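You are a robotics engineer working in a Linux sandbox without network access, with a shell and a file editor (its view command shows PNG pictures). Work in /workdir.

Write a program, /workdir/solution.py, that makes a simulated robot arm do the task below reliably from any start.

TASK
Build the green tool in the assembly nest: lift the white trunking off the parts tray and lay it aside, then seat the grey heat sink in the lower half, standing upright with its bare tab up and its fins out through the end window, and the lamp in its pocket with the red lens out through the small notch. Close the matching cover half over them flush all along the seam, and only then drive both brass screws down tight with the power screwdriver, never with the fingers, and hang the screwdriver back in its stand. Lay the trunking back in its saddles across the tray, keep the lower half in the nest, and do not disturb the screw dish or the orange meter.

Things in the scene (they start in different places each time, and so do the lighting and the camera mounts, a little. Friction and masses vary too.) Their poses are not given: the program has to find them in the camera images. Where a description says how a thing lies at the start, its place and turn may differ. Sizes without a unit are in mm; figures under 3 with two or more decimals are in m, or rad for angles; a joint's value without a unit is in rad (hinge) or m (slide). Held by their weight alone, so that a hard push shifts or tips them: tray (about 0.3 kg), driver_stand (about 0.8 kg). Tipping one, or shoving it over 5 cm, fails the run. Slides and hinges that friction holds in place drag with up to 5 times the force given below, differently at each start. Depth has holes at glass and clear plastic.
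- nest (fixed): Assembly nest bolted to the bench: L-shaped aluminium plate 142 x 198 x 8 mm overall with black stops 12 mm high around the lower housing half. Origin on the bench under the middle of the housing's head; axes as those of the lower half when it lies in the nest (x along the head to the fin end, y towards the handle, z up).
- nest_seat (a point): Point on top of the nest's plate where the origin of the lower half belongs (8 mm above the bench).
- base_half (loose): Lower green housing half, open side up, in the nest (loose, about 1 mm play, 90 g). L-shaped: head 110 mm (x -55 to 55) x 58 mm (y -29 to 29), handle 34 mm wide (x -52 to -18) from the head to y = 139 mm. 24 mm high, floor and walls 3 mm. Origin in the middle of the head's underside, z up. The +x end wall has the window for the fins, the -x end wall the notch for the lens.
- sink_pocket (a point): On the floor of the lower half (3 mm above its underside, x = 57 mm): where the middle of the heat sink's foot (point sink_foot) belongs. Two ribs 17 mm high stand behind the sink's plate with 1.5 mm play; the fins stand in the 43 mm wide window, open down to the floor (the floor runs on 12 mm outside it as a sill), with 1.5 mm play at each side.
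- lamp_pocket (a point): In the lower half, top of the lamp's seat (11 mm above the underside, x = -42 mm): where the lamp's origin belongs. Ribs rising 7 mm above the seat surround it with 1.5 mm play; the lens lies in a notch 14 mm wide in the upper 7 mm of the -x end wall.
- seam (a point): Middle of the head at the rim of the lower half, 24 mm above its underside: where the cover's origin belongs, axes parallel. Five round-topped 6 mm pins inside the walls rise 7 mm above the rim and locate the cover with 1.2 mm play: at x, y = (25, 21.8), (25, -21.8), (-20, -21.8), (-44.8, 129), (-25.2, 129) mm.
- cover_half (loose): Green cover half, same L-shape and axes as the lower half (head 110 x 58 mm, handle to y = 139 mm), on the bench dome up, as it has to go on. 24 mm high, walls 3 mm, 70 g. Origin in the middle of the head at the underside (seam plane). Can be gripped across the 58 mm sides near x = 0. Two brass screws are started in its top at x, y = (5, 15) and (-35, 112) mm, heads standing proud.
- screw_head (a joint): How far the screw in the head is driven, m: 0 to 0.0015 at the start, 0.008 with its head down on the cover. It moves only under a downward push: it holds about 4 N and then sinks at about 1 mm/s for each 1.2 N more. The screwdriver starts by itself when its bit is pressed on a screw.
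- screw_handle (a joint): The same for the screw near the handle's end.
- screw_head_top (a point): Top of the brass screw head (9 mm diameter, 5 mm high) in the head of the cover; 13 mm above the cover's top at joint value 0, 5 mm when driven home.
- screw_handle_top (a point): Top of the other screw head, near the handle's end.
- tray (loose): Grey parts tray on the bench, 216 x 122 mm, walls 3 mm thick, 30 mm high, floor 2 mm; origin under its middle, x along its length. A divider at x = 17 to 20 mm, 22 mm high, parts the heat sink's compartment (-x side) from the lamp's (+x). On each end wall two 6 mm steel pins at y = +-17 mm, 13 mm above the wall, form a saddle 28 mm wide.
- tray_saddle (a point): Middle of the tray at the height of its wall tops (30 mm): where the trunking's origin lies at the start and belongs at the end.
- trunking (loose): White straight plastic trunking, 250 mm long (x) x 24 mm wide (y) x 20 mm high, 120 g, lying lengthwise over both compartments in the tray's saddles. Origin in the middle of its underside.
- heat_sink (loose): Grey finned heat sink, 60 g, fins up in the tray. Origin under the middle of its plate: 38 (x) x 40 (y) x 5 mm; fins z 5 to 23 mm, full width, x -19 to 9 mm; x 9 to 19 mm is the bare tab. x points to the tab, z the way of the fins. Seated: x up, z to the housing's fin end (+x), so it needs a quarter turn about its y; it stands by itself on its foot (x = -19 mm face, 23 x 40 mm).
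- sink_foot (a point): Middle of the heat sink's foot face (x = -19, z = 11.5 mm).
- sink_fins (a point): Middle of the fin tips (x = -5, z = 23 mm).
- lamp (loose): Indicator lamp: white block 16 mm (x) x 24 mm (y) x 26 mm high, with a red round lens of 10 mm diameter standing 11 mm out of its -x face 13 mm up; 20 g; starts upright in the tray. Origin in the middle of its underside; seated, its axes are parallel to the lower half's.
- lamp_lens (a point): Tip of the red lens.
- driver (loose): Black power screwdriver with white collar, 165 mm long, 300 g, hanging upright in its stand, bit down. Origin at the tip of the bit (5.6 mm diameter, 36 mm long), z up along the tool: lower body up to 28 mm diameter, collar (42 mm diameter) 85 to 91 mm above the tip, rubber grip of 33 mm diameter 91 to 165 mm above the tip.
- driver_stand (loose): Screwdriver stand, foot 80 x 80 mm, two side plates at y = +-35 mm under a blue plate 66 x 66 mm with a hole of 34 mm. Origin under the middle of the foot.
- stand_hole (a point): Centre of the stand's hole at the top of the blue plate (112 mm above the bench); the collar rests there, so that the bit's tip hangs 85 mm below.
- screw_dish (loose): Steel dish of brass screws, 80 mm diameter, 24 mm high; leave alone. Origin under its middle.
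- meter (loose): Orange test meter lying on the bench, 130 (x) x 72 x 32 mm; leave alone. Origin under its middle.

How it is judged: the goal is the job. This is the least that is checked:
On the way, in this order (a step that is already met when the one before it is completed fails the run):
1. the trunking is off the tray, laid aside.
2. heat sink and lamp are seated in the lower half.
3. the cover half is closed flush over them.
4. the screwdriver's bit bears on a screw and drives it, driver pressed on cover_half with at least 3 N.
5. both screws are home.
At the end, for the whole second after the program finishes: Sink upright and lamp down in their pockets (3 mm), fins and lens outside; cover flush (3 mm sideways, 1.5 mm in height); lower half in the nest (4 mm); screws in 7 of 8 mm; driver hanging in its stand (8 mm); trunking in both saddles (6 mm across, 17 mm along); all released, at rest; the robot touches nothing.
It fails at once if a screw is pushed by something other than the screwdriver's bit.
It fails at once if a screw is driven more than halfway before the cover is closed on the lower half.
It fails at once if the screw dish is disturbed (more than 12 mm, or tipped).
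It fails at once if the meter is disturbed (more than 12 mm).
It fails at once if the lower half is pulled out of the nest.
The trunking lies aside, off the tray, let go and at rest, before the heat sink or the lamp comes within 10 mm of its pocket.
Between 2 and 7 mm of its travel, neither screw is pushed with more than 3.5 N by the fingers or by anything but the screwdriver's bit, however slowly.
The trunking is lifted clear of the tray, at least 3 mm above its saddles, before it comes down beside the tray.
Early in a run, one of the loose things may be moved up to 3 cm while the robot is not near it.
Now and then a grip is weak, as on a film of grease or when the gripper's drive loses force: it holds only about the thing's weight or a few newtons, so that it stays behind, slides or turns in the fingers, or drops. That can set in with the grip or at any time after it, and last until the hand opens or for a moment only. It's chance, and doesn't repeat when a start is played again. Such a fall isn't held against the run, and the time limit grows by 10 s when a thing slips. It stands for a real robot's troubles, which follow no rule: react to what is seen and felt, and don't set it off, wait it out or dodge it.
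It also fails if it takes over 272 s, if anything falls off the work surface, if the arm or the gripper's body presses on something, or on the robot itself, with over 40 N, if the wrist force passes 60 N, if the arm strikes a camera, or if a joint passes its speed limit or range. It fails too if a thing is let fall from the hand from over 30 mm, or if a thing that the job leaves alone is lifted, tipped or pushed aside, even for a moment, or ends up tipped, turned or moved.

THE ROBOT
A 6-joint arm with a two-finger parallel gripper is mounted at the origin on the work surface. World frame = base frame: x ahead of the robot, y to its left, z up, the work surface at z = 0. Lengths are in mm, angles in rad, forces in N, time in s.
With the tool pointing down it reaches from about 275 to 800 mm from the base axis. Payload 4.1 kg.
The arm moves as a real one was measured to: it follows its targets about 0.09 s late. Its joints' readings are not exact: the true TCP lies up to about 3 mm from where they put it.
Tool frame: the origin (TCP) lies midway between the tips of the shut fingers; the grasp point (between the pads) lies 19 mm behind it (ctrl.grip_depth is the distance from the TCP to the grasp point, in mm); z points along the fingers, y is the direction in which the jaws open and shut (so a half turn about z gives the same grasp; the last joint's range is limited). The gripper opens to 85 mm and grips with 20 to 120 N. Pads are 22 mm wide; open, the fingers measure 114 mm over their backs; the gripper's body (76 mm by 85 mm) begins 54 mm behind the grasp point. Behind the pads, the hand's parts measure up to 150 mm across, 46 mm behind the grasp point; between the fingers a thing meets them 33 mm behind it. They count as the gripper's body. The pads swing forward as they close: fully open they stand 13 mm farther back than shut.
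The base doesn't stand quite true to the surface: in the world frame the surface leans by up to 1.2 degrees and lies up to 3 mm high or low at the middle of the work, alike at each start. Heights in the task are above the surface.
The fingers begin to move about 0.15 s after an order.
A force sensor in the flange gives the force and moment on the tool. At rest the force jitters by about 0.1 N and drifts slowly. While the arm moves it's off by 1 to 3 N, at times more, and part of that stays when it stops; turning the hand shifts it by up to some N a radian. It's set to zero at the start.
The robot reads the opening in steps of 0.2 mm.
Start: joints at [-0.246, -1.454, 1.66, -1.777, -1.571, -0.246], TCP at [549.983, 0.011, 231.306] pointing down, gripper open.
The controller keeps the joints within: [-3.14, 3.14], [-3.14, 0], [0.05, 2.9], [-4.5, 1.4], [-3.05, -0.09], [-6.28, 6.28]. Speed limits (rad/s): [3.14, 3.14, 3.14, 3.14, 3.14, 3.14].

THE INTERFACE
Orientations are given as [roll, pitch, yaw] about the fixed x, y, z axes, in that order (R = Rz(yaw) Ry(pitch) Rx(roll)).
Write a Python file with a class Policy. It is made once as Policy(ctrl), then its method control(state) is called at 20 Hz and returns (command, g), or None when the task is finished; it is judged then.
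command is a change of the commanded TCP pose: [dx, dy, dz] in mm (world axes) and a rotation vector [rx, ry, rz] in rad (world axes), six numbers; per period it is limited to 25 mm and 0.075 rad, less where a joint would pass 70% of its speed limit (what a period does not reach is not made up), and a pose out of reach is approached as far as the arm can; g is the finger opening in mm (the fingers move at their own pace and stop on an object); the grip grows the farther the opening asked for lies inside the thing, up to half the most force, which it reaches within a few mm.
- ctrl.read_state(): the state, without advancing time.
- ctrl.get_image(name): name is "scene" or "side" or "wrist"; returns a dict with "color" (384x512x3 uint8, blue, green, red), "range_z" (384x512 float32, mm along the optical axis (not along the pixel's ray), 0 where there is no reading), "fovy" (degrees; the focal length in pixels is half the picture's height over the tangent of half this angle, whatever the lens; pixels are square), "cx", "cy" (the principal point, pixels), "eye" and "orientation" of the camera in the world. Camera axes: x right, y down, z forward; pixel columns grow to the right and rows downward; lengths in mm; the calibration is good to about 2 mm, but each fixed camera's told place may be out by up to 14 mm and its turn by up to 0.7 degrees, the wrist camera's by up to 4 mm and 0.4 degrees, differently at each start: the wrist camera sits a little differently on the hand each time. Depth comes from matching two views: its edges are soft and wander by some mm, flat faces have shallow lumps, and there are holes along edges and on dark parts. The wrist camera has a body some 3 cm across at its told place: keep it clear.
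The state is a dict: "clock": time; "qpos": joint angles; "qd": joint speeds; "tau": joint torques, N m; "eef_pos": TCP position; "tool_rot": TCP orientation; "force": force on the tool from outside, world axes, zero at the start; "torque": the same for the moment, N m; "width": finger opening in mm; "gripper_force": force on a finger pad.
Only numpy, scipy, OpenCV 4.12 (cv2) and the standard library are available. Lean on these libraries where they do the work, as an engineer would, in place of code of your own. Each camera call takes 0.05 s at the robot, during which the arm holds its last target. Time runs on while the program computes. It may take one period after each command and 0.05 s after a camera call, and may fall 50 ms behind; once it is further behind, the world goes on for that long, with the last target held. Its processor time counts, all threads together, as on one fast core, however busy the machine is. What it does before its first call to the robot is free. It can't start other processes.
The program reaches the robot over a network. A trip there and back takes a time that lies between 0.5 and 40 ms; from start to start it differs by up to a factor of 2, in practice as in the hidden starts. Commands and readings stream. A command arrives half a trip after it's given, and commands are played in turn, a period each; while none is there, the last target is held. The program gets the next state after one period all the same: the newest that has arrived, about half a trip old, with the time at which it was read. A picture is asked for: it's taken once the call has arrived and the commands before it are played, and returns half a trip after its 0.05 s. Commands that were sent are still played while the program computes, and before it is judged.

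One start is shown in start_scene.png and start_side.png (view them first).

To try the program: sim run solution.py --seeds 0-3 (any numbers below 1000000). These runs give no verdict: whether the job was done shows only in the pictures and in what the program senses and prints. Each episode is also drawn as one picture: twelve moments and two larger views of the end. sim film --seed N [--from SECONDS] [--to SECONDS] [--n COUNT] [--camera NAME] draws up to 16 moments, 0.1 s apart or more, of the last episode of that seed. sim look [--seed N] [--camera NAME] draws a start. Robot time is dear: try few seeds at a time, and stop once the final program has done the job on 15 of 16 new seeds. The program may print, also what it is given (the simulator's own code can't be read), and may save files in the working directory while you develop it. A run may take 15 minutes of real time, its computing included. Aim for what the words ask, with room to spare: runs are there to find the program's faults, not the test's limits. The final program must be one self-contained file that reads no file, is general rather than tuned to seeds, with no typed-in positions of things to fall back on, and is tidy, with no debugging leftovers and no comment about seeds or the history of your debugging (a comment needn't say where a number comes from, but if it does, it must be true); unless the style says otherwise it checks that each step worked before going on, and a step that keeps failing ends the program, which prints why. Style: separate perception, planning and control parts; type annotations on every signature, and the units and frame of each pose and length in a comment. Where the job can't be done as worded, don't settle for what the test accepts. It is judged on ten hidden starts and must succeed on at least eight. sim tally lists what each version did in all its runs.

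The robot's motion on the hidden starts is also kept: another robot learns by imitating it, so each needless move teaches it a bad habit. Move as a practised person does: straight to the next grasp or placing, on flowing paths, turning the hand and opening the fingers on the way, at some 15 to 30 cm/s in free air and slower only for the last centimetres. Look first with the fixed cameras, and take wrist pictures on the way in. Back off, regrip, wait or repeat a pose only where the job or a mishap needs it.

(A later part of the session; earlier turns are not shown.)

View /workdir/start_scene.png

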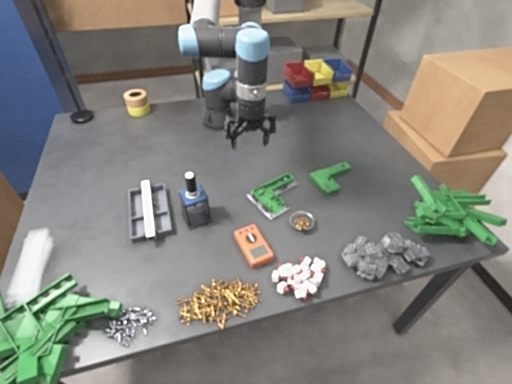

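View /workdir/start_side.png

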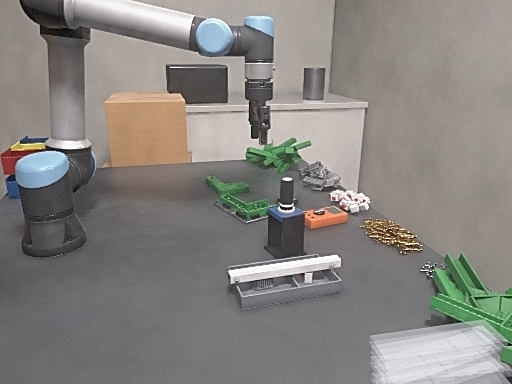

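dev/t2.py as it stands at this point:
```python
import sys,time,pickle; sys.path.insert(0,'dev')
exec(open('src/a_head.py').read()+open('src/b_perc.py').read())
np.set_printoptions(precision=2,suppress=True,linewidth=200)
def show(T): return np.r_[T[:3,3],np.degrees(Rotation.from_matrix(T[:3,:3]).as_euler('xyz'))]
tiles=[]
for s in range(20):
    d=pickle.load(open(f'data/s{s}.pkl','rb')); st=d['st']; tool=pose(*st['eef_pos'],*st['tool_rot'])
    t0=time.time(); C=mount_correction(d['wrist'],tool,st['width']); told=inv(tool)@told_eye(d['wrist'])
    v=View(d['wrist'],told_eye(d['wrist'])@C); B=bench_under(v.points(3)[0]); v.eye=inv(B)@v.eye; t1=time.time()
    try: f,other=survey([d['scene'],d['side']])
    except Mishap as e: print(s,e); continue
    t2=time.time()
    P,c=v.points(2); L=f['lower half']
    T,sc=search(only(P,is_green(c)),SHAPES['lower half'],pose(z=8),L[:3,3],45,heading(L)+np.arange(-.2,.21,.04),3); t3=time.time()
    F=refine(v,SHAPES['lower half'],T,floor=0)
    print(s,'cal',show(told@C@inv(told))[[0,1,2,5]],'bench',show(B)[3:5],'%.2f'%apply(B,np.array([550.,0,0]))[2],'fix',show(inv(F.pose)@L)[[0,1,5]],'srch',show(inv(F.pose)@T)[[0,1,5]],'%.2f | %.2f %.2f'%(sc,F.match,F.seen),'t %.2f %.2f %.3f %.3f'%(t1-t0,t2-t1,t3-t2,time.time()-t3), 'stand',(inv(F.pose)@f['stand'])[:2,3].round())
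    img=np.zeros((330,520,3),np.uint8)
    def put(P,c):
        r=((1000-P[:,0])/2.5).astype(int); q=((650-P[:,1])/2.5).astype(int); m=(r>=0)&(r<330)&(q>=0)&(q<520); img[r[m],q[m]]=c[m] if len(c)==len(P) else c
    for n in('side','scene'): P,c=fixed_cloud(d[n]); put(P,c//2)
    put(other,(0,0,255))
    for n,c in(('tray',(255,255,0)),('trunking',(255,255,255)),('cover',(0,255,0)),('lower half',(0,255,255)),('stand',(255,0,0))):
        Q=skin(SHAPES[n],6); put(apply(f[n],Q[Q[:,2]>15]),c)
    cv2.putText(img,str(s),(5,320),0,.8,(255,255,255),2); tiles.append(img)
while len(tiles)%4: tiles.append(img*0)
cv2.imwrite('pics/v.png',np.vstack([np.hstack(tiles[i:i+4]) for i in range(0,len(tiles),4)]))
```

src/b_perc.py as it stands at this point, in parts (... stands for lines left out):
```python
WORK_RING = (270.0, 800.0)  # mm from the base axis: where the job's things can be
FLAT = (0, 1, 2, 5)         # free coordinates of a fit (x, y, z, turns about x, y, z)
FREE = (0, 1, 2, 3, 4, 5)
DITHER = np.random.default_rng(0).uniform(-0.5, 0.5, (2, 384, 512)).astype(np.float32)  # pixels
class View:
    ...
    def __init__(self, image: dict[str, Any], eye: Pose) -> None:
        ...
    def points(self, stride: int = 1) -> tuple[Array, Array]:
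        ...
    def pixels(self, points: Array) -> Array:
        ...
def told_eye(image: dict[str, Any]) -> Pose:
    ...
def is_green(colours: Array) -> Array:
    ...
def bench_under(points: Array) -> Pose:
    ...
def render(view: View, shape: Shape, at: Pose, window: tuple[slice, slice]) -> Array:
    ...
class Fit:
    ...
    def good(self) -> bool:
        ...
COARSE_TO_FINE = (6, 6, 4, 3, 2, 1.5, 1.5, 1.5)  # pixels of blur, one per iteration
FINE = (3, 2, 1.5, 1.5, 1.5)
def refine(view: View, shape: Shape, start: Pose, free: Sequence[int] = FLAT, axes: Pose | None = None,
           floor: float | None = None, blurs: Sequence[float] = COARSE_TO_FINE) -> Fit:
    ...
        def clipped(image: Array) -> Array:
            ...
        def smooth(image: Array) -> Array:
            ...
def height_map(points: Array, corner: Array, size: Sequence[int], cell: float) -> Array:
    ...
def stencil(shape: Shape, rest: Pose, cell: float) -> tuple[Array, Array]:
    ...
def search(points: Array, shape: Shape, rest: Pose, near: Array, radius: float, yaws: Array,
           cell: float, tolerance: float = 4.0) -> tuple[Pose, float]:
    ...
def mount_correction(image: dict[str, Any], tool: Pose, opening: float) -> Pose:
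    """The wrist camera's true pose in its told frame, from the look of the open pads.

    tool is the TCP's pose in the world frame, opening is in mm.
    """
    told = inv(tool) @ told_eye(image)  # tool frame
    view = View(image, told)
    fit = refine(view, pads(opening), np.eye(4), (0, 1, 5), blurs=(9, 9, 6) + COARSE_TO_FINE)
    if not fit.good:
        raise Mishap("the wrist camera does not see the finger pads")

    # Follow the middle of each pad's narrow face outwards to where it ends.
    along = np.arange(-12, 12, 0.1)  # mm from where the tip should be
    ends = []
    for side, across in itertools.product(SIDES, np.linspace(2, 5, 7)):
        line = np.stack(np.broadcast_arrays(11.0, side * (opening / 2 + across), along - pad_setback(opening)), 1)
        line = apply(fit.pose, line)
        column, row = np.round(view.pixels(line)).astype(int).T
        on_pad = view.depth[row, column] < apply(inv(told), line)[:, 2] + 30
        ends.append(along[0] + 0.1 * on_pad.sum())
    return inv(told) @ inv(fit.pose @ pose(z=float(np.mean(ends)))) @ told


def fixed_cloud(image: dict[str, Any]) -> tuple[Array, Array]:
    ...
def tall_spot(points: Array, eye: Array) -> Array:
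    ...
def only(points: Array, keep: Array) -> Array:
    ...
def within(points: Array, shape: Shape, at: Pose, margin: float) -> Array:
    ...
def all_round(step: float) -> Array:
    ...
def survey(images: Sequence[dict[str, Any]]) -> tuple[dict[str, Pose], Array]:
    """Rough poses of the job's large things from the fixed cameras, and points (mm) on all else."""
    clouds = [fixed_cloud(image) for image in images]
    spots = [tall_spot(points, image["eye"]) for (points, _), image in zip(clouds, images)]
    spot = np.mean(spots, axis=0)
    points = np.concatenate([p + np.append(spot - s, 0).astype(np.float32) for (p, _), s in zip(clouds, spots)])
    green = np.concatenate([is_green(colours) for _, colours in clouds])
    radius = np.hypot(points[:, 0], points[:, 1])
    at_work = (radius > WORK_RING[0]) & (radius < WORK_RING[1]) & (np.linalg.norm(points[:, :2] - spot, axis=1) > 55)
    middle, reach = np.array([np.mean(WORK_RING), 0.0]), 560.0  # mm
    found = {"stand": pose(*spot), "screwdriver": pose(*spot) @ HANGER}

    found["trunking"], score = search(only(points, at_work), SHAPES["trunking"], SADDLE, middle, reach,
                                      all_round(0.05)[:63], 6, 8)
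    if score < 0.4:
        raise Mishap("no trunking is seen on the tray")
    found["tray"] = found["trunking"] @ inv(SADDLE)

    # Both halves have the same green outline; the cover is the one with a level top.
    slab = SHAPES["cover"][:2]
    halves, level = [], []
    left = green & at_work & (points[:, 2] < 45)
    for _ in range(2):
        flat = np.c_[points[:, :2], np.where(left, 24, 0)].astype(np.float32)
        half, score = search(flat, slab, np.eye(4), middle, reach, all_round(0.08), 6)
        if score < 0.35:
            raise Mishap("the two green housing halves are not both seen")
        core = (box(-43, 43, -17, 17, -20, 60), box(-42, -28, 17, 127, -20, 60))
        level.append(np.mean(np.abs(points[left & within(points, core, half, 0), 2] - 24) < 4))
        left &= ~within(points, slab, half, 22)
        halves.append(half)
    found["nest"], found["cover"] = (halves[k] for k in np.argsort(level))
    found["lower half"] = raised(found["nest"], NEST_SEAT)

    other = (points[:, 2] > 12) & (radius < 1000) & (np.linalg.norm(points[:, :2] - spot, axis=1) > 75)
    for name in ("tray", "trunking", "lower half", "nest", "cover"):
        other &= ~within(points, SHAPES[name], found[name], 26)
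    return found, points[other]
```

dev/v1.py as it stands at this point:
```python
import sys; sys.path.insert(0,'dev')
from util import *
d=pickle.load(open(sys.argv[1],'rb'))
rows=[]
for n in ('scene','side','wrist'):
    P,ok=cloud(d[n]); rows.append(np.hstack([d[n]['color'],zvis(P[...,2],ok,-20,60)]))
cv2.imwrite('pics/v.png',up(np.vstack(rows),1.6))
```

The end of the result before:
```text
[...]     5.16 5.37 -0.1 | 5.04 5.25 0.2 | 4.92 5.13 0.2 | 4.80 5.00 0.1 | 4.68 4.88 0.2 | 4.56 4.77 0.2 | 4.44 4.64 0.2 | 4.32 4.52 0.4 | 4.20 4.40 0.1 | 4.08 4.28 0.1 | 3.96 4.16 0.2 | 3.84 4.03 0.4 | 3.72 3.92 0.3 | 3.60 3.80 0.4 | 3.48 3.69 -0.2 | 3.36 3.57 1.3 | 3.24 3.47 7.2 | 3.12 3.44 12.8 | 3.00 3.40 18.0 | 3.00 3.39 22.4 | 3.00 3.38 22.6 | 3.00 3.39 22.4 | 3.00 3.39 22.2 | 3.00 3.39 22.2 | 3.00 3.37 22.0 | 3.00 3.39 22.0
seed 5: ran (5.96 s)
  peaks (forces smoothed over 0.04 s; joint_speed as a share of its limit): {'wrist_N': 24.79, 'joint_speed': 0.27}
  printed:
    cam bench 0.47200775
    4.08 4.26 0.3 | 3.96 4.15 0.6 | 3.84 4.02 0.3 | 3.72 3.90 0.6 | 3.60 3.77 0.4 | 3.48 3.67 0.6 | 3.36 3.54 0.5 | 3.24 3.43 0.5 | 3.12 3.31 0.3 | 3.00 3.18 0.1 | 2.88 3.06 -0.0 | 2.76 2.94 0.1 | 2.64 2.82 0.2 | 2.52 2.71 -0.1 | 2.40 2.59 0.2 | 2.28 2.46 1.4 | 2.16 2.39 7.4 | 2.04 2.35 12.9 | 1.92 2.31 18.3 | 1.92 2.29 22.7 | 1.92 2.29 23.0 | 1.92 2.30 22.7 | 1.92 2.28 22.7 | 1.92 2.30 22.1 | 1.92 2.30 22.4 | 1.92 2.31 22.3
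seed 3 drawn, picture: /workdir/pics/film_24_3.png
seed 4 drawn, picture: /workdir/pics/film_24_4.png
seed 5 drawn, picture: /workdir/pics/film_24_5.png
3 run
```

```bash
cd /workdir; python3 - <<'E'
p='src/b_perc.py'; s=open(p).read()
s=s.replace("""    return inv(told) @ inv(fit.pose @ pose(z=float(np.mean(ends)))) @ told""","""    rounding = 3.1  # mm by which the pad's rounded corner makes it look shorter
    return inv(told) @ inv(fit.pose @ pose(z=float(np.mean(ends)) + rounding)) @ told""")
s=s.replace("""    return found, points[other]
""","""    clutter = points[other]
    _, cell, counts = np.unique(np.floor(clutter / 15), axis=0, return_inverse=True, return_counts=True)
    return found, clutter[counts[cell] >= 4]


def locate(view: View, points: Array, name: str, guess: Pose, radius: float, spread: float,
           floor: float | None = 0.0) -> Fit:
    \"\"\"Find a part within radius (mm) and spread (rad, about the vertical) of a guess.

    points (mm) are those of the view among which to look; floor is as in refine.
    \"\"\"
    shape = SHAPES[name]
    size = float(np.abs(np.array(shape)[:, :6]).max())
    cell = 2.0 if size < 50 else 3.0
    step = min(1.5 * cell / size, 0.15)
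    yaws = all_round(step) if spread >= np.pi else np.arange(-spread, spread + step / 2, step)
    rough, _ = search(points, shape, moved(guess, [-guess[0, 3], -guess[1, 3], 0]), guess[:3, 3], radius, yaws, cell)
    return refine(view, shape, rough, floor=floor)
""")
open(p,'w').write(s)
E
cat > src/c_plan.py <<'E'

# ======================================================================================
# Planning
# ======================================================================================

DOWN = pose(roll=np.pi)  # the tool pointing down
FLIP = pose(yaw=np.pi)   # tool frame: the same grasp with the camera on the other side
TURN_ARM = 230.0         # mm of travel that count as much as a turn of one radian


def joints(tool: Pose) -> Array | None:
    """Joint angles (rad) for a TCP pose, or None if it is not comfortably in reach."""
    upper_arm, forearm, shoulder, offset, wrist, hand = 425.0, 392.0, 163.0, 134.0, 100.0, 273.6  # mm
    centre = tool[:3, 3] - hand * tool[:3, 2]
    radius = float(np.hypot(*centre[:2]))
    if radius < 230:
        return None
    base = np.arctan2(centre[1], centre[0]) - np.arcsin(offset / radius)
    outward, across = np.array([np.cos(base), np.sin(base), 0]), np.array([-np.sin(base), np.cos(base), 0])
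    link = np.cross(tool[:3, 2], across)
    if np.linalg.norm(link) < 0.4:
        return None
    link /= np.linalg.norm(link)
    r, h = (centre - wrist * link) @ outward, (centre - wrist * link)[2] - shoulder
    if r < 150 or not 230 < np.hypot(r, h) < 800 or h + shoulder < 110:
        return None
    elbow = np.arccos((r * r + h * h - upper_arm ** 2 - forearm ** 2) / (2 * upper_arm * forearm))
    lift = -np.arctan2(h, r) - np.arctan2(forearm * np.sin(elbow), upper_arm + forearm * np.cos(elbow))
    first = -np.pi / 2 - np.arctan2(link[2], link @ outward) - lift - elbow
    last = np.arctan2(np.cross(link, tool[:3, 0]) @ tool[:3, 2], link @ tool[:3, 0])
    if not -4.35 < first < 1.25 or lift < -3.0:
        return None
    return np.array([base, lift, elbow, first, -np.arccos(tool[:3, 2] @ across), last])


def wound(last_joint: float, poses: Iterable[Pose]) -> float:
    """The last joint's angle (rad) after turning the short way through the poses; inf if out of reach."""
    for tool in poses:
        angles = joints(tool)
        if angles is None:
            return np.inf
        last_joint += float(np.angle(np.exp(1j * (angles[5] - last_joint))))
    return last_joint


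class Terrain:
    """Height map of the obstacles around some places."""

    def __init__(self, obstacles: Array, places: Array, cell: float) -> None:
        """obstacles are points and places are x, y (mm); cell is in mm."""
        self.cell = cell
        self.corner = places.min(0) - 330
        size = ((np.ptp(places, axis=0) + 660) / cell).astype(int)
        self.top = np.maximum(height_map(obstacles, self.corner, size, cell), 0)
        self.grown: dict[float, Array] = {}

    def shortfall(self, tools: Array, body: Array, margin: float) -> Array:
        """How far (mm) each tool pose must rise for the body's points (mm, tool frame) to keep a margin (mm)."""
        if margin not in self.grown:
            disc = cv2.getStructuringElement(cv2.MORPH_ELLIPSE, (2 * round(margin / self.cell) + 1,) * 2)
            self.grown[margin] = cv2.dilate(self.top, disc) + margin
        x, y, z = np.moveaxis(tools[:, :3, :3] @ body.T + tools[:, :3, 3:], 1, 0)
        i = np.clip((x - self.corner[0]) / self.cell, 0, self.top.shape[0] - 1).astype(int)
        j = np.clip((y - self.corner[1]) / self.cell, 0, self.top.shape[1] - 1).astype(int)
        return (self.grown[margin][i, j] - z).max(1)

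    def room(self, tool: Pose, shape: Shape, margins: Sequence[float]) -> float:
        """The largest of the rising margins (mm) that a shape (tool frame) keeps; 0 if none."""
        body = skin(shape, 8 if margins[-1] > 5 else 3)
        clear = itertools.takewhile(lambda m: self.shortfall(tool[None], body, m)[0] <= 0, margins)
        return max(clear, default=0.0)


def route(obstacles: Array, start: Pose, goal: Pose, body: Array, margin: float = 16.0) -> list[Pose]:
    """TCP poses on a short arc from start to goal on which the body's points (mm, tool frame) clear all."""
    terrain = Terrain(obstacles, np.array([start[:2, 3], goal[:2, 3]]), 4.0)
    way = goal[:2, 3] - start[:2, 3]
    distance = float(np.linalg.norm(way))
    sideways = np.array([-way[1], way[0]]) / max(distance, 1)
    shares = np.linspace(0, 1, int(max(distance, TURN_ARM * angle_between(start, goal)) / 20) + 5)
    hump = 4 * shares * (1 - shares)
    best, least = None, np.inf
    for bow in (0, 50, -50, 100, -100, 160, -160):  # mm to the side
        poses = blend(start, goal, shares)
        poses[:, :2, 3] += np.outer(bow * hump, sideways)
        lift = np.maximum(terrain.shortfall(poses, body, margin), 0)
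        need = poses[:, 2, 3] + np.maximum(lift, np.maximum(np.r_[lift[1:], 0], np.r_[0, lift[:-1]]))
        roof = np.sort(ConvexHull(np.r_[np.c_[shares, need], [[0.5, -1e5]]]).vertices)[:-1]
        poses[:, 2, 3] = np.interp(shares, shares[roof], need[roof]) + min(0.05 * distance, 20) * hump
        poses = [start, *poses, goal]
        length = np.linalg.norm(np.diff([p[:3, 3] for p in poses], axis=0), axis=1).sum()
        if length < least - 15 and all(joints(p) is not None for p in poses[2:-1:4]):
            best, least = poses[1:], length
        if least < np.linalg.norm(goal[:3, 3] - start[:3, 3]) + 50:
            break
    if best is None:
        raise Mishap("there is no way to the next pose within the arm's reach")
    return best


@dataclass(frozen=True, eq=False)
class Grasp:
    tool: Pose        # TCP in the part's frame
    width: float      # mm, the part between the pads
    opening: float    # mm, on the way in
    cost: float = 0.0  # how much less it is liked, in rad of turning


def pinches(tips: Pose, width: float, play: float, cost: float = 0.0) -> list[Grasp]:
    """Both ways to grip a width (mm) with the finger tips at a pose in the part's frame.

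    play (mm) is how much wider the fingers are on the way in.
    """
    tool = tips @ pose(z=pad_setback(width))
    return [Grasp(tool, width, width + play, cost), Grasp(tool @ FLIP, width, width + play, cost)]


def sink_grasps() -> list[Grasp]:
    """Across the fins, with the hand leaning out of the window and the pads just over the end wall."""
    grasps = []
    for lean in np.radians([0, 30, 37, 45, 52, 60]):
        x = max(50 + 11 * np.cos(lean), 56) if lean else 55  # mm, lower half's frame
        z = 24 + (3 - (x - 55) * np.sin(lean)) / np.cos(lean)
        grasps += pinches(inv(SINK_SEAT) @ pose(x, 0, z, pitch=lean) @ DOWN, 40, 16,
                          abs(lean - np.pi / 4) if lean else 0)
    return grasps


GRASPS: dict[str, list[Grasp]] = {
    "trunking": pinches(pose(z=5) @ DOWN, 24, 24),
    "heat sink": sink_grasps(),
    "lamp": pinches(pose(3.5, 0, 11.5) @ DOWN, 24, 16),
    "cover": (pinches(pose(-3, 0, 6) @ DOWN, 58, 20)
              + [g for lean in (-0.35, 0.35) for g in pinches(pose(0, 0, 9, pitch=lean) @ DOWN, 58, 16, 1.5)]
              + pinches(pose(-35, 55, 6, yaw=np.pi / 2) @ DOWN, 34, 20, 2.5)),
    "screwdriver": [g for yaw in all_round(np.pi / 12)[:12] for g in pinches(pose(z=117, yaw=yaw) @ DOWN, 33, 24)],
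}


def choose_grasp(grasps: Sequence[Grasp], source: Pose, targets: Sequence[Pose], obstacles: Array,
                 tool: Pose, last_joint: float) -> Grasp | None:
    """The grasp with little turning and much room that can take a part from source to one of the targets.

    tool is where the TCP is now, last_joint (rad) how far the hand is wound.
    """
    here = Terrain(obstacles, source[None, :2, 3], 2.0)
    there = Terrain(obstacles, targets[0][None, :2, 3], 2.0)
    options = []
    for grasp, target in itertools.product(grasps, targets):
        pick, place = source @ grasp.tool, target @ grasp.tool
        winding = abs(wound(last_joint, (pick, place)))
        if winding < 5.5 and max(pick[2, 2], place[2, 2]) < 0.1:
            turning = angle_between(tool, pick) + angle_between(pick, place)
            options.append((turning + 0.6 * max(winding - 2, 0) + grasp.cost, grasp, pick, place))
    best, least = None, np.inf
    for cost, grasp, pick, place in sorted(options, key=lambda option: option[0]):
        if cost >= least:
            break
        room = min(here.room(pick, hand_body(grasp.opening), (2, 6, 12)),
                   there.room(place, hand_body(grasp.width + 8), (2, 6, 12)))
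        if room and here.room(pick, fingers(grasp.opening), (0.5,)):
            cost += {2: 3.0, 6: 0.8, 12: 0.0}[room]
            if cost < least:
                best, least = grasp, cost
    return best


def free_spot(obstacles: Array, shape: Shape, now: Pose) -> Pose:
    """A pose near now, turned alike, at which a shape rests on bare bench with room for the hand."""
    terrain = Terrain(obstacles, now[None, :2, 3], 5.0)
    gap = 5.0 * cv2.distanceTransform((terrain.top < 1).astype(np.uint8), cv2.DIST_L2, 3)           # mm
    tall_gap = 5.0 * cv2.distanceTransform((terrain.top < 75).astype(np.uint8), cv2.DIST_L2, 3)     # mm
    outline = skin(shape, 20) @ now[:3, :3].T
    shifts = np.stack(np.meshgrid(*[np.arange(-195, 196, 15)] * 2), -1).reshape(-1, 2)
    spots = now[:2, 3] + shifts

    def lookup(table: Array, places: Array) -> Array:
        index = np.clip((places - terrain.corner) / 5.0, 0, np.array(table.shape) - 1).astype(int)
        return table[index[..., 0], index[..., 1]]

    room = np.minimum(lookup(gap, spots[:, None] + outline[:, :2]).min(1), lookup(gap, spots) - 35)
    room = np.minimum(room, lookup(tall_gap, spots) - 90)
    radius = np.linalg.norm(spots, axis=1)
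    cost = np.linalg.norm(shifts, axis=1) - 5 * np.minimum(room, 45)
    cost[(room < 12) | (radius < 370) | (radius > 730) | (spots[:, 0] < 200)] = np.inf
    if np.isinf(cost.min()):
        raise Mishap("there is no free place on the bench")
    return moved(now, [*shifts[np.argmin(cost)], -outline[:, 2].min() - now[2, 3]])

E
cat > src/d_ctrl.py <<'E'

# ======================================================================================
# Control
# ======================================================================================

PERIOD = 0.05                                       # s
CRUISE, APPROACH, CLOSE, CREEP = 280.0, 130.0, 60.0, 7.0  # mm/s
SMOOTHING = np.hanning(10)[1:-1]                    # weights over the last lead poses
TRIES = 4


class Arm:
    """Smooth motion: a lead pose runs along a queue, and the arm is sent its moving average."""

    def __init__(self, state: dict[str, Any]) -> None:
        self.state = state
        self.bench = np.eye(4)  # the bench frame in the world frame
        self.opening = 85.0     # mm, as ordered
        self.sent = self.tool
        self.lead = deque([self.sent] * len(SMOOTHING), maxlen=len(SMOOTHING))
        self.queue: deque[Pose] = deque()

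    @property
    def tool(self) -> Pose:
        """Where the TCP is."""
        return inv(self.bench) @ pose(*self.state["eef_pos"], *self.state["tool_rot"])

    @property
    def end(self) -> Pose:
        """Where the TCP will be when the queue is played."""
        return self.queue[-1] if self.queue else self.lead[-1]

    def rebase(self, bench: Pose) -> None:
        """Adopt the bench frame (pose in the world frame) while at rest."""
        self.bench = bench
        self.sent = self.tool
        self.lead.extend([self.sent] * len(SMOOTHING))

    def go(self, poses: Sequence[Pose], speed: float) -> None:
        """Queue a way through the poses at speed (mm/s; turns count by TURN_ARM)."""
        way = np.array([self.end, *poses])
        turns = Rotation.from_matrix(way[:, :3, :3])
        lengths = np.hypot(np.linalg.norm(np.diff(way[:, :3, 3], axis=0), axis=1),
                           TURN_ARM * (turns[1:] * turns[:-1].inv()).magnitude())
        along = np.r_[0, np.cumsum(lengths + 1e-6)]
        ticks = np.linspace(0, along[-1], int(np.ceil(along[-1] / (speed * PERIOD))) + 1)[1:]
        out = np.tile(np.eye(4), (len(ticks), 1, 1))
        out[:, :3, :3] = Slerp(along, turns)(ticks).as_matrix()
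        out[:, :3, 3] = np.stack([np.interp(ticks, along, way[:, k, 3]) for k in range(3)], 1)
        self.queue.extend(out)

    def hold(self, tool: Pose) -> None:
        """Drop the queue and order this pose at once, without smoothing."""
        self.queue.clear()
        self.lead.extend([tool] * len(SMOOTHING))

    def command(self) -> Array:
        """This period's change of the commanded pose (mm and rad, world axes)."""
        self.lead.append(self.queue.popleft() if self.queue else self.lead[-1])
        recent = np.array(self.lead)
        target = rigid(Rotation.from_matrix(recent[:, :3, :3]).mean(SMOOTHING),
                       np.average(recent[:, :3, 3], axis=0, weights=SMOOTHING))
        shift, turn = target[:3, 3] - self.sent[:3, 3], turn_between(self.sent, target)
        self.sent = target
        return np.r_[self.bench[:3, :3] @ shift, self.bench[:3, :3] @ turn]


@dataclass
class Load:
    """What the hand carries."""
    name: str
    grip: Pose    # the part in the tool frame
    width: float  # mm between the pads


class Job:
    """The task, as routines that yield once per control period."""

    def __init__(self, ctrl: Any, arm: Arm) -> None:
        self.ctrl, self.arm = ctrl, arm
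        self.mount = np.eye(4)           # the wrist camera's true pose in its told frame
        self.at: dict[str, Pose] = {}    # where each part was last seen or put
        self.clutter = np.zeros((0, 3))  # mm, points on all other things
        self.load: Load | None = None

    # ---- The steps of the job ----

    def run(self) -> Steps:
        steps = (("lay the trunking aside", self.clear_tray), ("seat the heat sink", self.seat_sink),
                 ("seat the lamp", self.seat_lamp), ("close the cover", self.close_cover),
                 ("drive the screws", self.drive_screws), ("lay the trunking back", self.restore_trunking))
        yield from self.look_around()
        for title, step in steps:
            print(f"{self.arm.state['clock']:.1f} s: {title}")
            yield from step()
        yield from self.settle()

    def look_around(self) -> Steps:
        """Calibrate the wrist camera, find the bench, and find the parts roughly."""
        image = self.ctrl.get_image("wrist")
        self.mount = mount_correction(image, self.arm.tool, self.arm.state["width"])
        view = View(image, told_eye(image) @ self.mount)
        self.arm.rebase(bench_under(view.points(3)[0]))
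        view.eye = inv(self.arm.bench) @ view.eye
        self.at, self.clutter = survey([self.ctrl.get_image(name) for name in ("scene", "side")])

        points, colours = view.points(2)
        fit = locate(view, only(points, is_green(colours)), "lower half", self.at["lower half"], 45, 0.2)
        if fit.good:  # the wrist camera tells by how much the fixed ones are out
            shift = np.append((fit.pose - self.at["lower half"])[:2, 3], 0)
            self.at = {name: moved(at, shift) for name, at in self.at.items()}
            self.clutter = self.clutter + shift
            self.at["lower half"], self.at["nest"] = fit.pose, raised(fit.pose, -NEST_SEAT)
        yield

    def clear_tray(self) -> Steps:
        aside = free_spot(self.obstacles("trunking"), SHAPES["trunking"], self.at["trunking"])
        yield from self.pick("trunking", [aside], self.see_trunking_on_tray)
        yield from self.set_aside(self.at["tray"][2, 3])

    def seat_sink(self) -> Steps:
        yield from self.scan_tray()
        yield from self.pick("heat sink", [self.at["lower half"] @ SINK_SEAT])
        yield from self.insert("lower half", SINK_SEAT, 55, ((23, 16),))
        view = yield from self.leave()
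        self.check_seated(view, "heat sink", SINK_SEAT)

    def seat_lamp(self) -> Steps:
        yield from self.pick("lamp", [self.at["lower half"] @ LAMP_SEAT])
        yield from self.insert("lower half", LAMP_SEAT, 60, ((9, 4),))
        view = yield from self.leave()
        self.check_seated(view, "lamp", LAMP_SEAT)
        self.check_seated(view, "heat sink", SINK_SEAT)

    def close_cover(self) -> Steps:
        yield from self.pick("cover", [self.at["lower half"] @ SEAM])
        yield from self.insert("lower half", SEAM, 100, ((9, 3),))
        view = yield from self.leave()
        self.check_seated(view, "cover", SEAM)

    def drive_screws(self) -> Steps:
        places = [self.at["cover"] @ pose(x, y, SCREW_PROUD) for x, y in SCREWS]
        yield from self.pick("screwdriver", [moved(self.at["screwdriver"], (places[0] - self.at["screwdriver"])[:3, 3])],
                             self.see_driver)
        for x, y in SCREWS:
            yield from self.drive(x, y)
        yield from self.insert("stand", HANGER, 110, ((40, 34),))
        yield from self.leave()

    def restore_trunking(self) -> Steps:
        saddle = min((SADDLE, SADDLE @ FLIP), key=lambda s: angle_between(self.at["tray"] @ s, self.at["trunking"]))
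        yield from self.pick("trunking", [self.at["tray"] @ saddle])
        yield from self.insert("tray", saddle, 70, ((15, 10),))
        yield from self.leave()

    # ---- Looking ----

    def snap(self) -> View:
        image = self.ctrl.get_image("wrist")
        return View(image, inv(self.arm.bench) @ told_eye(image) @ self.mount)

    def carried_by(self, view: View) -> Pose:
        """Where the TCP was when the wrist camera took the view."""
        return view.eye @ self.tool_in_eye

    def free_points(self, view: View, *others: str) -> Array:
        points, _ = view.points(2)
        keep = np.ones(len(points), bool)
        for name in others:
            keep &= ~within(points, SHAPES[name], self.at[name], 3)
        return only(points, keep)

    def see(self, view: View, name: str, radius: float = 45, spread: float = 0.3, floor: float | None = 0.0,
            others: Sequence[str] = ()) -> Steps:
        fit = locate(view, self.free_points(view, *others), name, self.at[name], radius, spread, floor)
        print("  see", name, show(inv(self.at[name]) @ fit.pose), round(fit.match, 2), round(fit.seen, 2), show(fit.pose))
        if not fit.good:
            raise Mishap(f"the {name} is not where it was")
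        self.at[name] = fit.pose
        yield

    def see_trunking_on_tray(self, view: View, name: str) -> Steps:
        yield from self.see(view, name, floor=None)
        fits = [refine(view, SHAPES["tray"], self.at[name] @ inv(SADDLE) @ turn, floor=0) for turn in (np.eye(4),)]
        yield
        fits.append(refine(view, SHAPES["tray"], fits[0].pose @ FLIP, floor=0, blurs=FINE))
        print("  tray", [(show(inv(self.at[name]) @ f.pose), round(f.match, 2), round(f.seen, 2)) for f in fits])
        self.at["tray"] = max(fits, key=lambda fit: fit.match).pose

    def see_driver(self, view: View, name: str) -> Steps:
        points = self.free_points(view)
        self.at["stand"] = pose(*self.at["stand"][:2, 3])
        fit = locate(view, points, "stand", self.at["stand"], 50, np.pi)
        print("  stand", show(fit.pose), round(fit.match, 2), round(fit.seen, 2))
        self.at["stand"] = fit.pose
        yield
        fit = refine(view, SHAPES[name], fit.pose @ HANGER, (0, 1, 2))
        print("  driver", show(inv(self.at["stand"]) @ fit.pose), round(fit.match, 2), round(fit.seen, 2))
        self.at[name] = moved(self.at[name], (fit.pose - self.at[name])[:3, 3])
        self.at[name][:3, :3] = pose(yaw=heading(self.at[name]))[:3, :3]

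    def scan_tray(self) -> Steps:
        tray, tool = self.at["tray"], self.arm.end
        look = pose(tray[0, 3], tray[1, 3], 125, yaw=heading(tool)) @ pose(-25, -22) @ DOWN
        way = tool[:2, 3] - look[:2, 3]
        look[:2, 3] += way * min(1, 50 / np.linalg.norm(way))
        view = yield from self.approach(look, raised(look, -30))
        self.at["heat sink"], self.at["lamp"] = tray @ pose(-44, 0, 2), tray @ pose(62, 0, 2)
        yield from self.see(view, "heat sink", 60, np.pi, others=("tray",))
        yield from self.see(view, "lamp", 55, np.pi, others=("tray",))

    def check_seated(self, view: View, name: str, seat: Pose) -> None:
        base = refine(view, SHAPES["lower half"], self.at["lower half"], floor=0, blurs=FINE)
        if name != "cover" and base.good:
            self.at["lower half"] = base.pose
        fit = refine(view, SHAPES[name], self.at["lower half"] @ seat, FREE)
        print("  check", name, show(inv(self.at["lower half"]) @ fit.pose @ inv(seat) @ pose(*seat[:3, 3])) - np.r_[seat[:3, 3], 0, 0, 0], round(fit.match, 2), round(fit.seen, 2))
        self.at[name] = fit.pose

    # ---- Handling ----

    def obstacles(self, *without: str) -> Array:
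        return np.concatenate([self.clutter] + [apply(at, skin(SHAPES[name], 3))
                                                for name, at in self.at.items() if name not in without])

    def travel(self, goal: Pose) -> None:
        opening = 4.0 * np.ceil(max(self.arm.opening, self.arm.state["width"]) / 4)
        body = [skin(fingers(opening) + hand_body(opening), 22)]
        if self.load:
            body.append(apply(self.load.grip, skin(SHAPES[self.load.name], 20)))
        obstacles = self.obstacles(self.load.name) if self.load else self.obstacles()
        self.arm.go(route(obstacles, self.arm.end, goal, np.concatenate(body)), CRUISE)

    def approach(self, look: Pose, hover: Pose, opening: float | None = None) -> Steps:
        """Go to look and drift on to hover; returns the picture taken on passing look."""
        self.travel(look)
        yield from self.play(keep=len(self.arm.queue) * 3 // 4)
        if opening:
            self.arm.opening = opening
        yield from self.play()
        self.arm.go([hover], CLOSE)
        yield from self.wait(4)
        view = self.snap()
        yield
        return view

    def pick(self, name: str, targets: Sequence[Pose], see: Callable[[View, str], Steps] | None = None) -> Steps:
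        arm = self.arm
        grasp = choose_grasp(GRASPS[name], self.at[name], targets, self.obstacles(name), arm.end, arm.state["qpos"][5])
        if grasp is None:
            raise Mishap(f"there is no room to grip the {name}")
        print("  grasp", GRASPS[name].index(grasp), show(self.at[name] @ grasp.tool))
        yield
        tool = self.at[name] @ grasp.tool
        back = {"trunking": 120, "cover": 110, "screwdriver": 105}.get(name, 70)
        view = yield from self.approach(tool @ pose(z=-back), tool @ pose(z=35 - back), grasp.opening)
        if see:
            yield from see(view, name)
        else:
            yield from self.see(view, name, others=("tray",) if name in ("lamp", "heat sink") else ())
        tool = self.at[name] @ grasp.tool
        arm.queue.clear()
        depth = 62 if name == "screwdriver" else 38
        arm.go([tool @ pose(z=-depth), tool @ pose(z=-8)], APPROACH)
        arm.go([tool], CLOSE)
        yield from self.play()
        yield from self.wait(4)
        arm.opening = grasp.width - 5
        for _ in range(20):
            yield from self.wait(1)
            if arm.state["gripper_force"] > 10:
                break
        yield from self.wait(2)
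        print("  gripped", arm.state["width"], arm.state["gripper_force"], arm.state["force"])
        if abs(arm.state["width"] - grasp.width) > 2.5:
            raise Mishap(f"the fingers missed the {name}")
        self.load = Load(name, inv(grasp.tool), arm.state["width"])
        arm.go([raised(tool, 95 if name == "screwdriver" else 22)], APPROACH)

    def set_aside(self, level: float) -> Steps:
        name = self.load.name
        spot = raised(free_spot(self.obstacles(name), SHAPES[name], self.at[name]), level)
        tool = spot @ inv(self.load.grip)
        self.travel(raised(tool, 20))
        self.arm.go([raised(tool, 4)], CLOSE)
        yield from self.play()
        self.arm.go([raised(tool, -5)], CREEP)
        yield from self.descend()
        yield from self.release()
        self.arm.go([raised(self.arm.end, 25)], APPROACH)

    def measure_load(self, view: View) -> None:
        load = self.load
        tool = self.carried_by(view)
        fit = refine(view, SHAPES[load.name], tool @ load.grip, (0, 2, 4), axes=tool)
        free = refine(view, SHAPES[load.name], fit.pose, (0, 1, 2, 3, 4) if load.name == "screwdriver" else FREE, axes=tool, blurs=FINE)
        g = inv(tool) @ fit.pose; h = inv(tool) @ free.pose
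        print("  hold", np.round(np.r_[(g - load.grip)[:3, 3], np.degrees(turn_between(load.grip, g))], 2), round(fit.match, 2), round(fit.seen, 2),
              np.round(np.r_[(h - load.grip)[:3, 3], np.degrees(turn_between(load.grip, h))], 2))
        if fit.good and load.name not in ("trunking", "screwdriver"):
            load.grip = g

    def insert(self, host: str, seat: Pose, height: float, slow: Sequence[tuple[float, float]]) -> Steps:
        arm, load = self.arm, self.load
        if load.name == "screwdriver":
            seat = seat @ pose(yaw=heading(inv(self.at[host]) @ arm.end @ load.grip))
        tool = self.at[host] @ seat @ inv(load.grip)
        view = yield from self.approach(raised(tool, height), raised(tool, max(height - 30, 25 if host != "stand" else 95)))
        fit = refine(view, SHAPES[host], self.at[host], floor=0)
        print("  host", show(inv(self.at[host]) @ fit.pose), round(fit.match, 2), round(fit.seen, 2))
        if fit.good:
            self.at[host] = fit.pose
        yield
        self.measure_load(view)
        yield
        tool = self.at[host] @ seat @ inv(load.grip)
        arm.queue.clear()
        arm.go([raised(tool, 92 if host == "stand" else slow[0][0] + 12)], APPROACH)
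        for top, bottom in slow:
            arm.go([raised(tool, top)], CLOSE)
            arm.go([raised(tool, bottom)], 1.5 * CREEP)
        arm.go([raised(tool, 2)], CLOSE)
        arm.go([raised(tool, -1)], CREEP)
        yield from self.wait(6)
        touched = yield from self.descend()
        print("  placed", touched, show(inv(tool) @ arm.tool), arm.state["force"])
        yield from self.release()

    def descend(self) -> Steps:
        """Play the queue until the load touches down; returns whether it did."""
        arm = self.arm
        history = deque([arm.state["force"][2]] * 8, maxlen=8)
        for _ in range(len(arm.queue) + len(SMOOTHING)):
            yield from self.wait(1)
            if arm.state["force"][2] - np.median(history) > 4:
                arm.hold(moved(arm.sent, [0, 0, arm.tool[2, 3] - arm.sent[2, 3] + 0.2]))
                return True
            history.append(arm.state["force"][2])
        return False

    def release(self) -> Steps:
        arm, load = self.arm, self.load
        self.at[load.name] = arm.end @ load.grip
        self.load = None
        arm.opening = load.width + 8
        for _ in range(12):
            yield
            if arm.state["width"] > load.width + 1:
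                break

    def leave(self) -> Steps:
        self.arm.go([raised(self.arm.end, 100)], APPROACH)
        yield from self.play(keep=3)
        view = self.snap()
        yield
        return view

    def drive(self, x: float, y: float) -> Steps:
        arm, load = self.arm, self.load
        upright = self.at["cover"] @ pose(x, y, SCREW_PROUD, yaw=heading(inv(self.at["cover"]) @ arm.end @ load.grip))
        tool = upright @ inv(load.grip)
        view = yield from self.approach(raised(tool, 35), raised(tool, 12))
        fit = refine(view, SHAPES["cover"], self.at["cover"], floor=-32)
        print("  cover", show(inv(self.at["cover"]) @ fit.pose), round(fit.match, 2), round(fit.seen, 2))
        tool = fit.pose @ inv(self.at["cover"]) @ tool
        self.at["cover"] = fit.pose
        yield
        self.measure_load(view)
        arm.queue.clear()
        arm.go([raised(tool, 3)], CLOSE)
        yield from self.play()
        yield from self.wait(4)
        zero = arm.state["force"].copy()
        log = []
        for _ in range(200):
            push = arm.state["force"][2] - zero[2]
            depth = (tool - arm.tool)[2, 3]
            log.append("%.1f:%.1f" % (depth, push))
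            if push > 30:
                break
            arm.hold(raised(arm.end, -PERIOD * (5 if depth < 6.5 else 1.5)))
            yield
        print("  screw", " ".join(log), arm.state["force"] - zero)
        arm.go([raised(tool, 20)], CLOSE)

    # ---- Waiting ----

    def wait(self, periods: int) -> Steps:
        for _ in range(periods):
            yield
            if self.load and self.arm.state["width"] < self.load.width - 2.5:
                raise Mishap(f"the {self.load.name} slipped out of the fingers")

    def play(self, keep: int = 0) -> Steps:
        yield from self.wait(len(self.arm.queue) - keep)

    def settle(self) -> Steps:
        yield from self.wait(len(self.arm.queue) + len(SMOOTHING) + 2)


def show(T):
    return np.round(np.r_[T[:3, 3], np.degrees(Rotation.from_matrix(T[:3, :3]).as_euler('xyz'))], 2)


class Policy:
    def __init__(self, ctrl: Any) -> None:
        np.set_printoptions(suppress=True, linewidth=200, precision=2)
        for shape, spacing in itertools.product(SHAPES.values(), (3, 20)):
            skin(shape, spacing)
        self.arm = Arm(ctrl.read_state())
        self.job = Job(ctrl, self.arm)
        self.steps = self.job.run()

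    def control(self, state: dict[str, Any]) -> tuple[Array, float] | None:
        self.arm.state = state
        try:
            next(self.steps)
        except StopIteration:
            return None
        except Mishap as why:
            print(f"Stopped: {why}.")
            return None
        return self.arm.command(), self.arm.opening
E
sed -i 's|        view = View(image, told_eye(image) @ self.mount)|        view = View(image, told_eye(image) @ self.mount)\n        self.tool_in_eye = inv(view.eye) @ self.arm.tool|' src/d_ctrl.py
cat > dev/logger.py <<'E'


# ---- development logging ----
import pickle, os, time, traceback
_P = Policy
class _Ctrl:
    def __init__(s, c, o): s.c, s.o = c, o
    def read_state(s): return s.c.read_state()
    def get_image(s, n):
        im = s.c.get_image(n); j = getattr(s.o, 'job', None)
        s.o.pics.append(dict(im, cam=n, t=s.o.arm.state['clock'], st=s.o.arm.state, at={k: v.copy() for k, v in j.at.items()}, bench=s.o.arm.bench, mount=j.mount,
                             load=(j.load.name, j.load.grip.copy()) if j.load else None))
        return im
class Policy(_P):
    def __init__(s, c):
        s.pics, s.log = [], []; super().__init__(_Ctrl(c, s))
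    def control(s, st):
        t0 = time.process_time()
        try: out = super().control(st)
        except Exception: traceback.print_exc(file=__import__('sys').stdout); out = None
        s.log.append(dict(st=st, out=out, sent=s.arm.sent, cpu=time.process_time() - t0, load=s.job.load.name if s.job.load else None))
        if out is not None and 'inject' in globals(): out = inject(s, st, out)
        if out is None:
            n = '/workdir/data/run_%d_%d.pkl' % (time.time(), os.getpid()); pickle.dump((s.pics, s.log), open(n, 'wb')); print('LOG', n)
        return out
E
cat > dev/go.sh <<'E'
#!/bin/bash
# usage: go.sh seeds [extra.py]
cd /workdir; cat src/a_head.py src/b_perc.py src/c_plan.py src/d_ctrl.py > solution.py; cat solution.py dev/logger.py $2 > dev/run.py
sim run dev/run.py --seeds $1 > data/last.txt
python3 - <<'P'
import re,os
t=open('/workdir/data/last.txt').read()
for b in re.split(r'(?m)^(?=seed \d+:)',t):
    m=re.match(r'seed (\d+):',b); f=re.search(r'LOG (\S+)',b)
    if m and f: os.replace(f[1],'/workdir/data/r%s.pkl'%m[1])
print(re.sub(r' *LOG \S+\n','',t))
P
E
chmod +x dev/go.sh; time dev/go.sh 1-2
```

```text
seed 1: ran (3.25 s, 0.22 s of it while the program computed)
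  peaks (forces smoothed over 0.04 s; joint_speed as a share of its limit): {'wrist_N': 2.1, 'joint_speed': 0.16}
  printed:
    0.4 s: lay the trunking aside
      grasp 1 [432.81 277.01  34.95 180.     0.     0.  ]
      see trunking [19.07 10.34  0.    0.    0.    2.26] 0.0 0.0 [ 413.74  266.67   30.      0.      0.   -177.74]
    Stopped: the trunking is not where it was.
seed 2: ran (3.06 s, 0.22 s of it while the program computed)
  peaks (forces smoothed over 0.04 s; joint_speed as a share of its limit): {'wrist_N': 2.22, 'joint_speed': 0.14}
  printed:
    0.4 s: lay the trunking aside
      grasp 0 [ 562.66 -243.15   34.95  180.      0.     -6.67]
      see trunking [-8.01  3.34  0.    0.    0.    0.96] 0.0 0.0 [ 555.1 -238.9   30.     0.     0.    -5.7]
    Stopped: the trunking is not where it was.
seed 1 drawn, picture: /workdir/pics/film_26_1.png
seed 2 drawn, picture: /workdir/pics/film_26_2.png
2 run


real	0m9.778s
user	0m0.057s
sys	0m0.012s
```

```bash
cd /workdir; cat > dev/lib.py <<'E'
import sys,time,pickle; sys.path.insert(0,'/workdir/dev')
exec(''.join(open('/workdir/src/'+f).read() for f in('a_head.py','b_perc.py','c_plan.py','d_ctrl.py')))
np.set_printoptions(precision=2,suppress=True,linewidth=200)
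def show(T): return np.round(np.r_[T[:3,3],np.degrees(Rotation.from_matrix(T[:3,:3]).as_euler('xyz'))],2)
def load(s): return pickle.load(open(f'/workdir/data/r{s}.pkl','rb'))
def vw(p): return View(p,inv(p['bench'])@told_eye(p)@p['mount'])
def sheet(s,out='pics/v.png',cols=4,sel=None):
    pics,log=load(s); t=[]
    for i,p in enumerate(pics):
        if p['cam']!='wrist' or (sel and i not in sel): continue
        c=p['color'].copy(); cv2.putText(c,'%d t=%.1f'%(i,p['t']),(5,20),0,.7,(0,255,255),2); t.append(c)
    while len(t)%cols: t.append(t[0]*0)
    cv2.imwrite(out,np.vstack([np.hstack(t[i:i+cols]) for i in range(0,len(t),cols)]))
E
python3 - <<'E'
exec(open('dev/lib.py').read())
pics,log=load(2); p=pics[-1]; v=vw(p); print(show(v.eye)); sheet(2,cols=2)
f=locate(v,v.points(2)[0],'trunking',p['at']['trunking'],45,.3,None); print(f)
print([ (round(l['st']['clock'],2),l['st']['eef_pos'].round()) for l in log[::5]])
E
```

View /workdir/pics/v.png

```text
[ 636.01 -211.32  305.11  164.19    0.    -96.05]
Fit(pose=array([[   1. ,    0.1,    0. ,  555.1],
       [  -0.1,    1. ,    0. , -238.9],
       [   0. ,    0. ,    1. ,   30. ],
       [   0. ,    0. ,    0. ,    1. ]]), match=0.0, seen=0.0)
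[(0.0, array([550.,   0., 231.])), (0.63, array([550.,  -1., 231.])), (0.88, array([552., -37., 226.])), (1.13, array([ 556., -103.,  211.])), (1.38, array([ 559., -167.,  190.])), (1.63, array([ 563., -226.,  164.]))]
```

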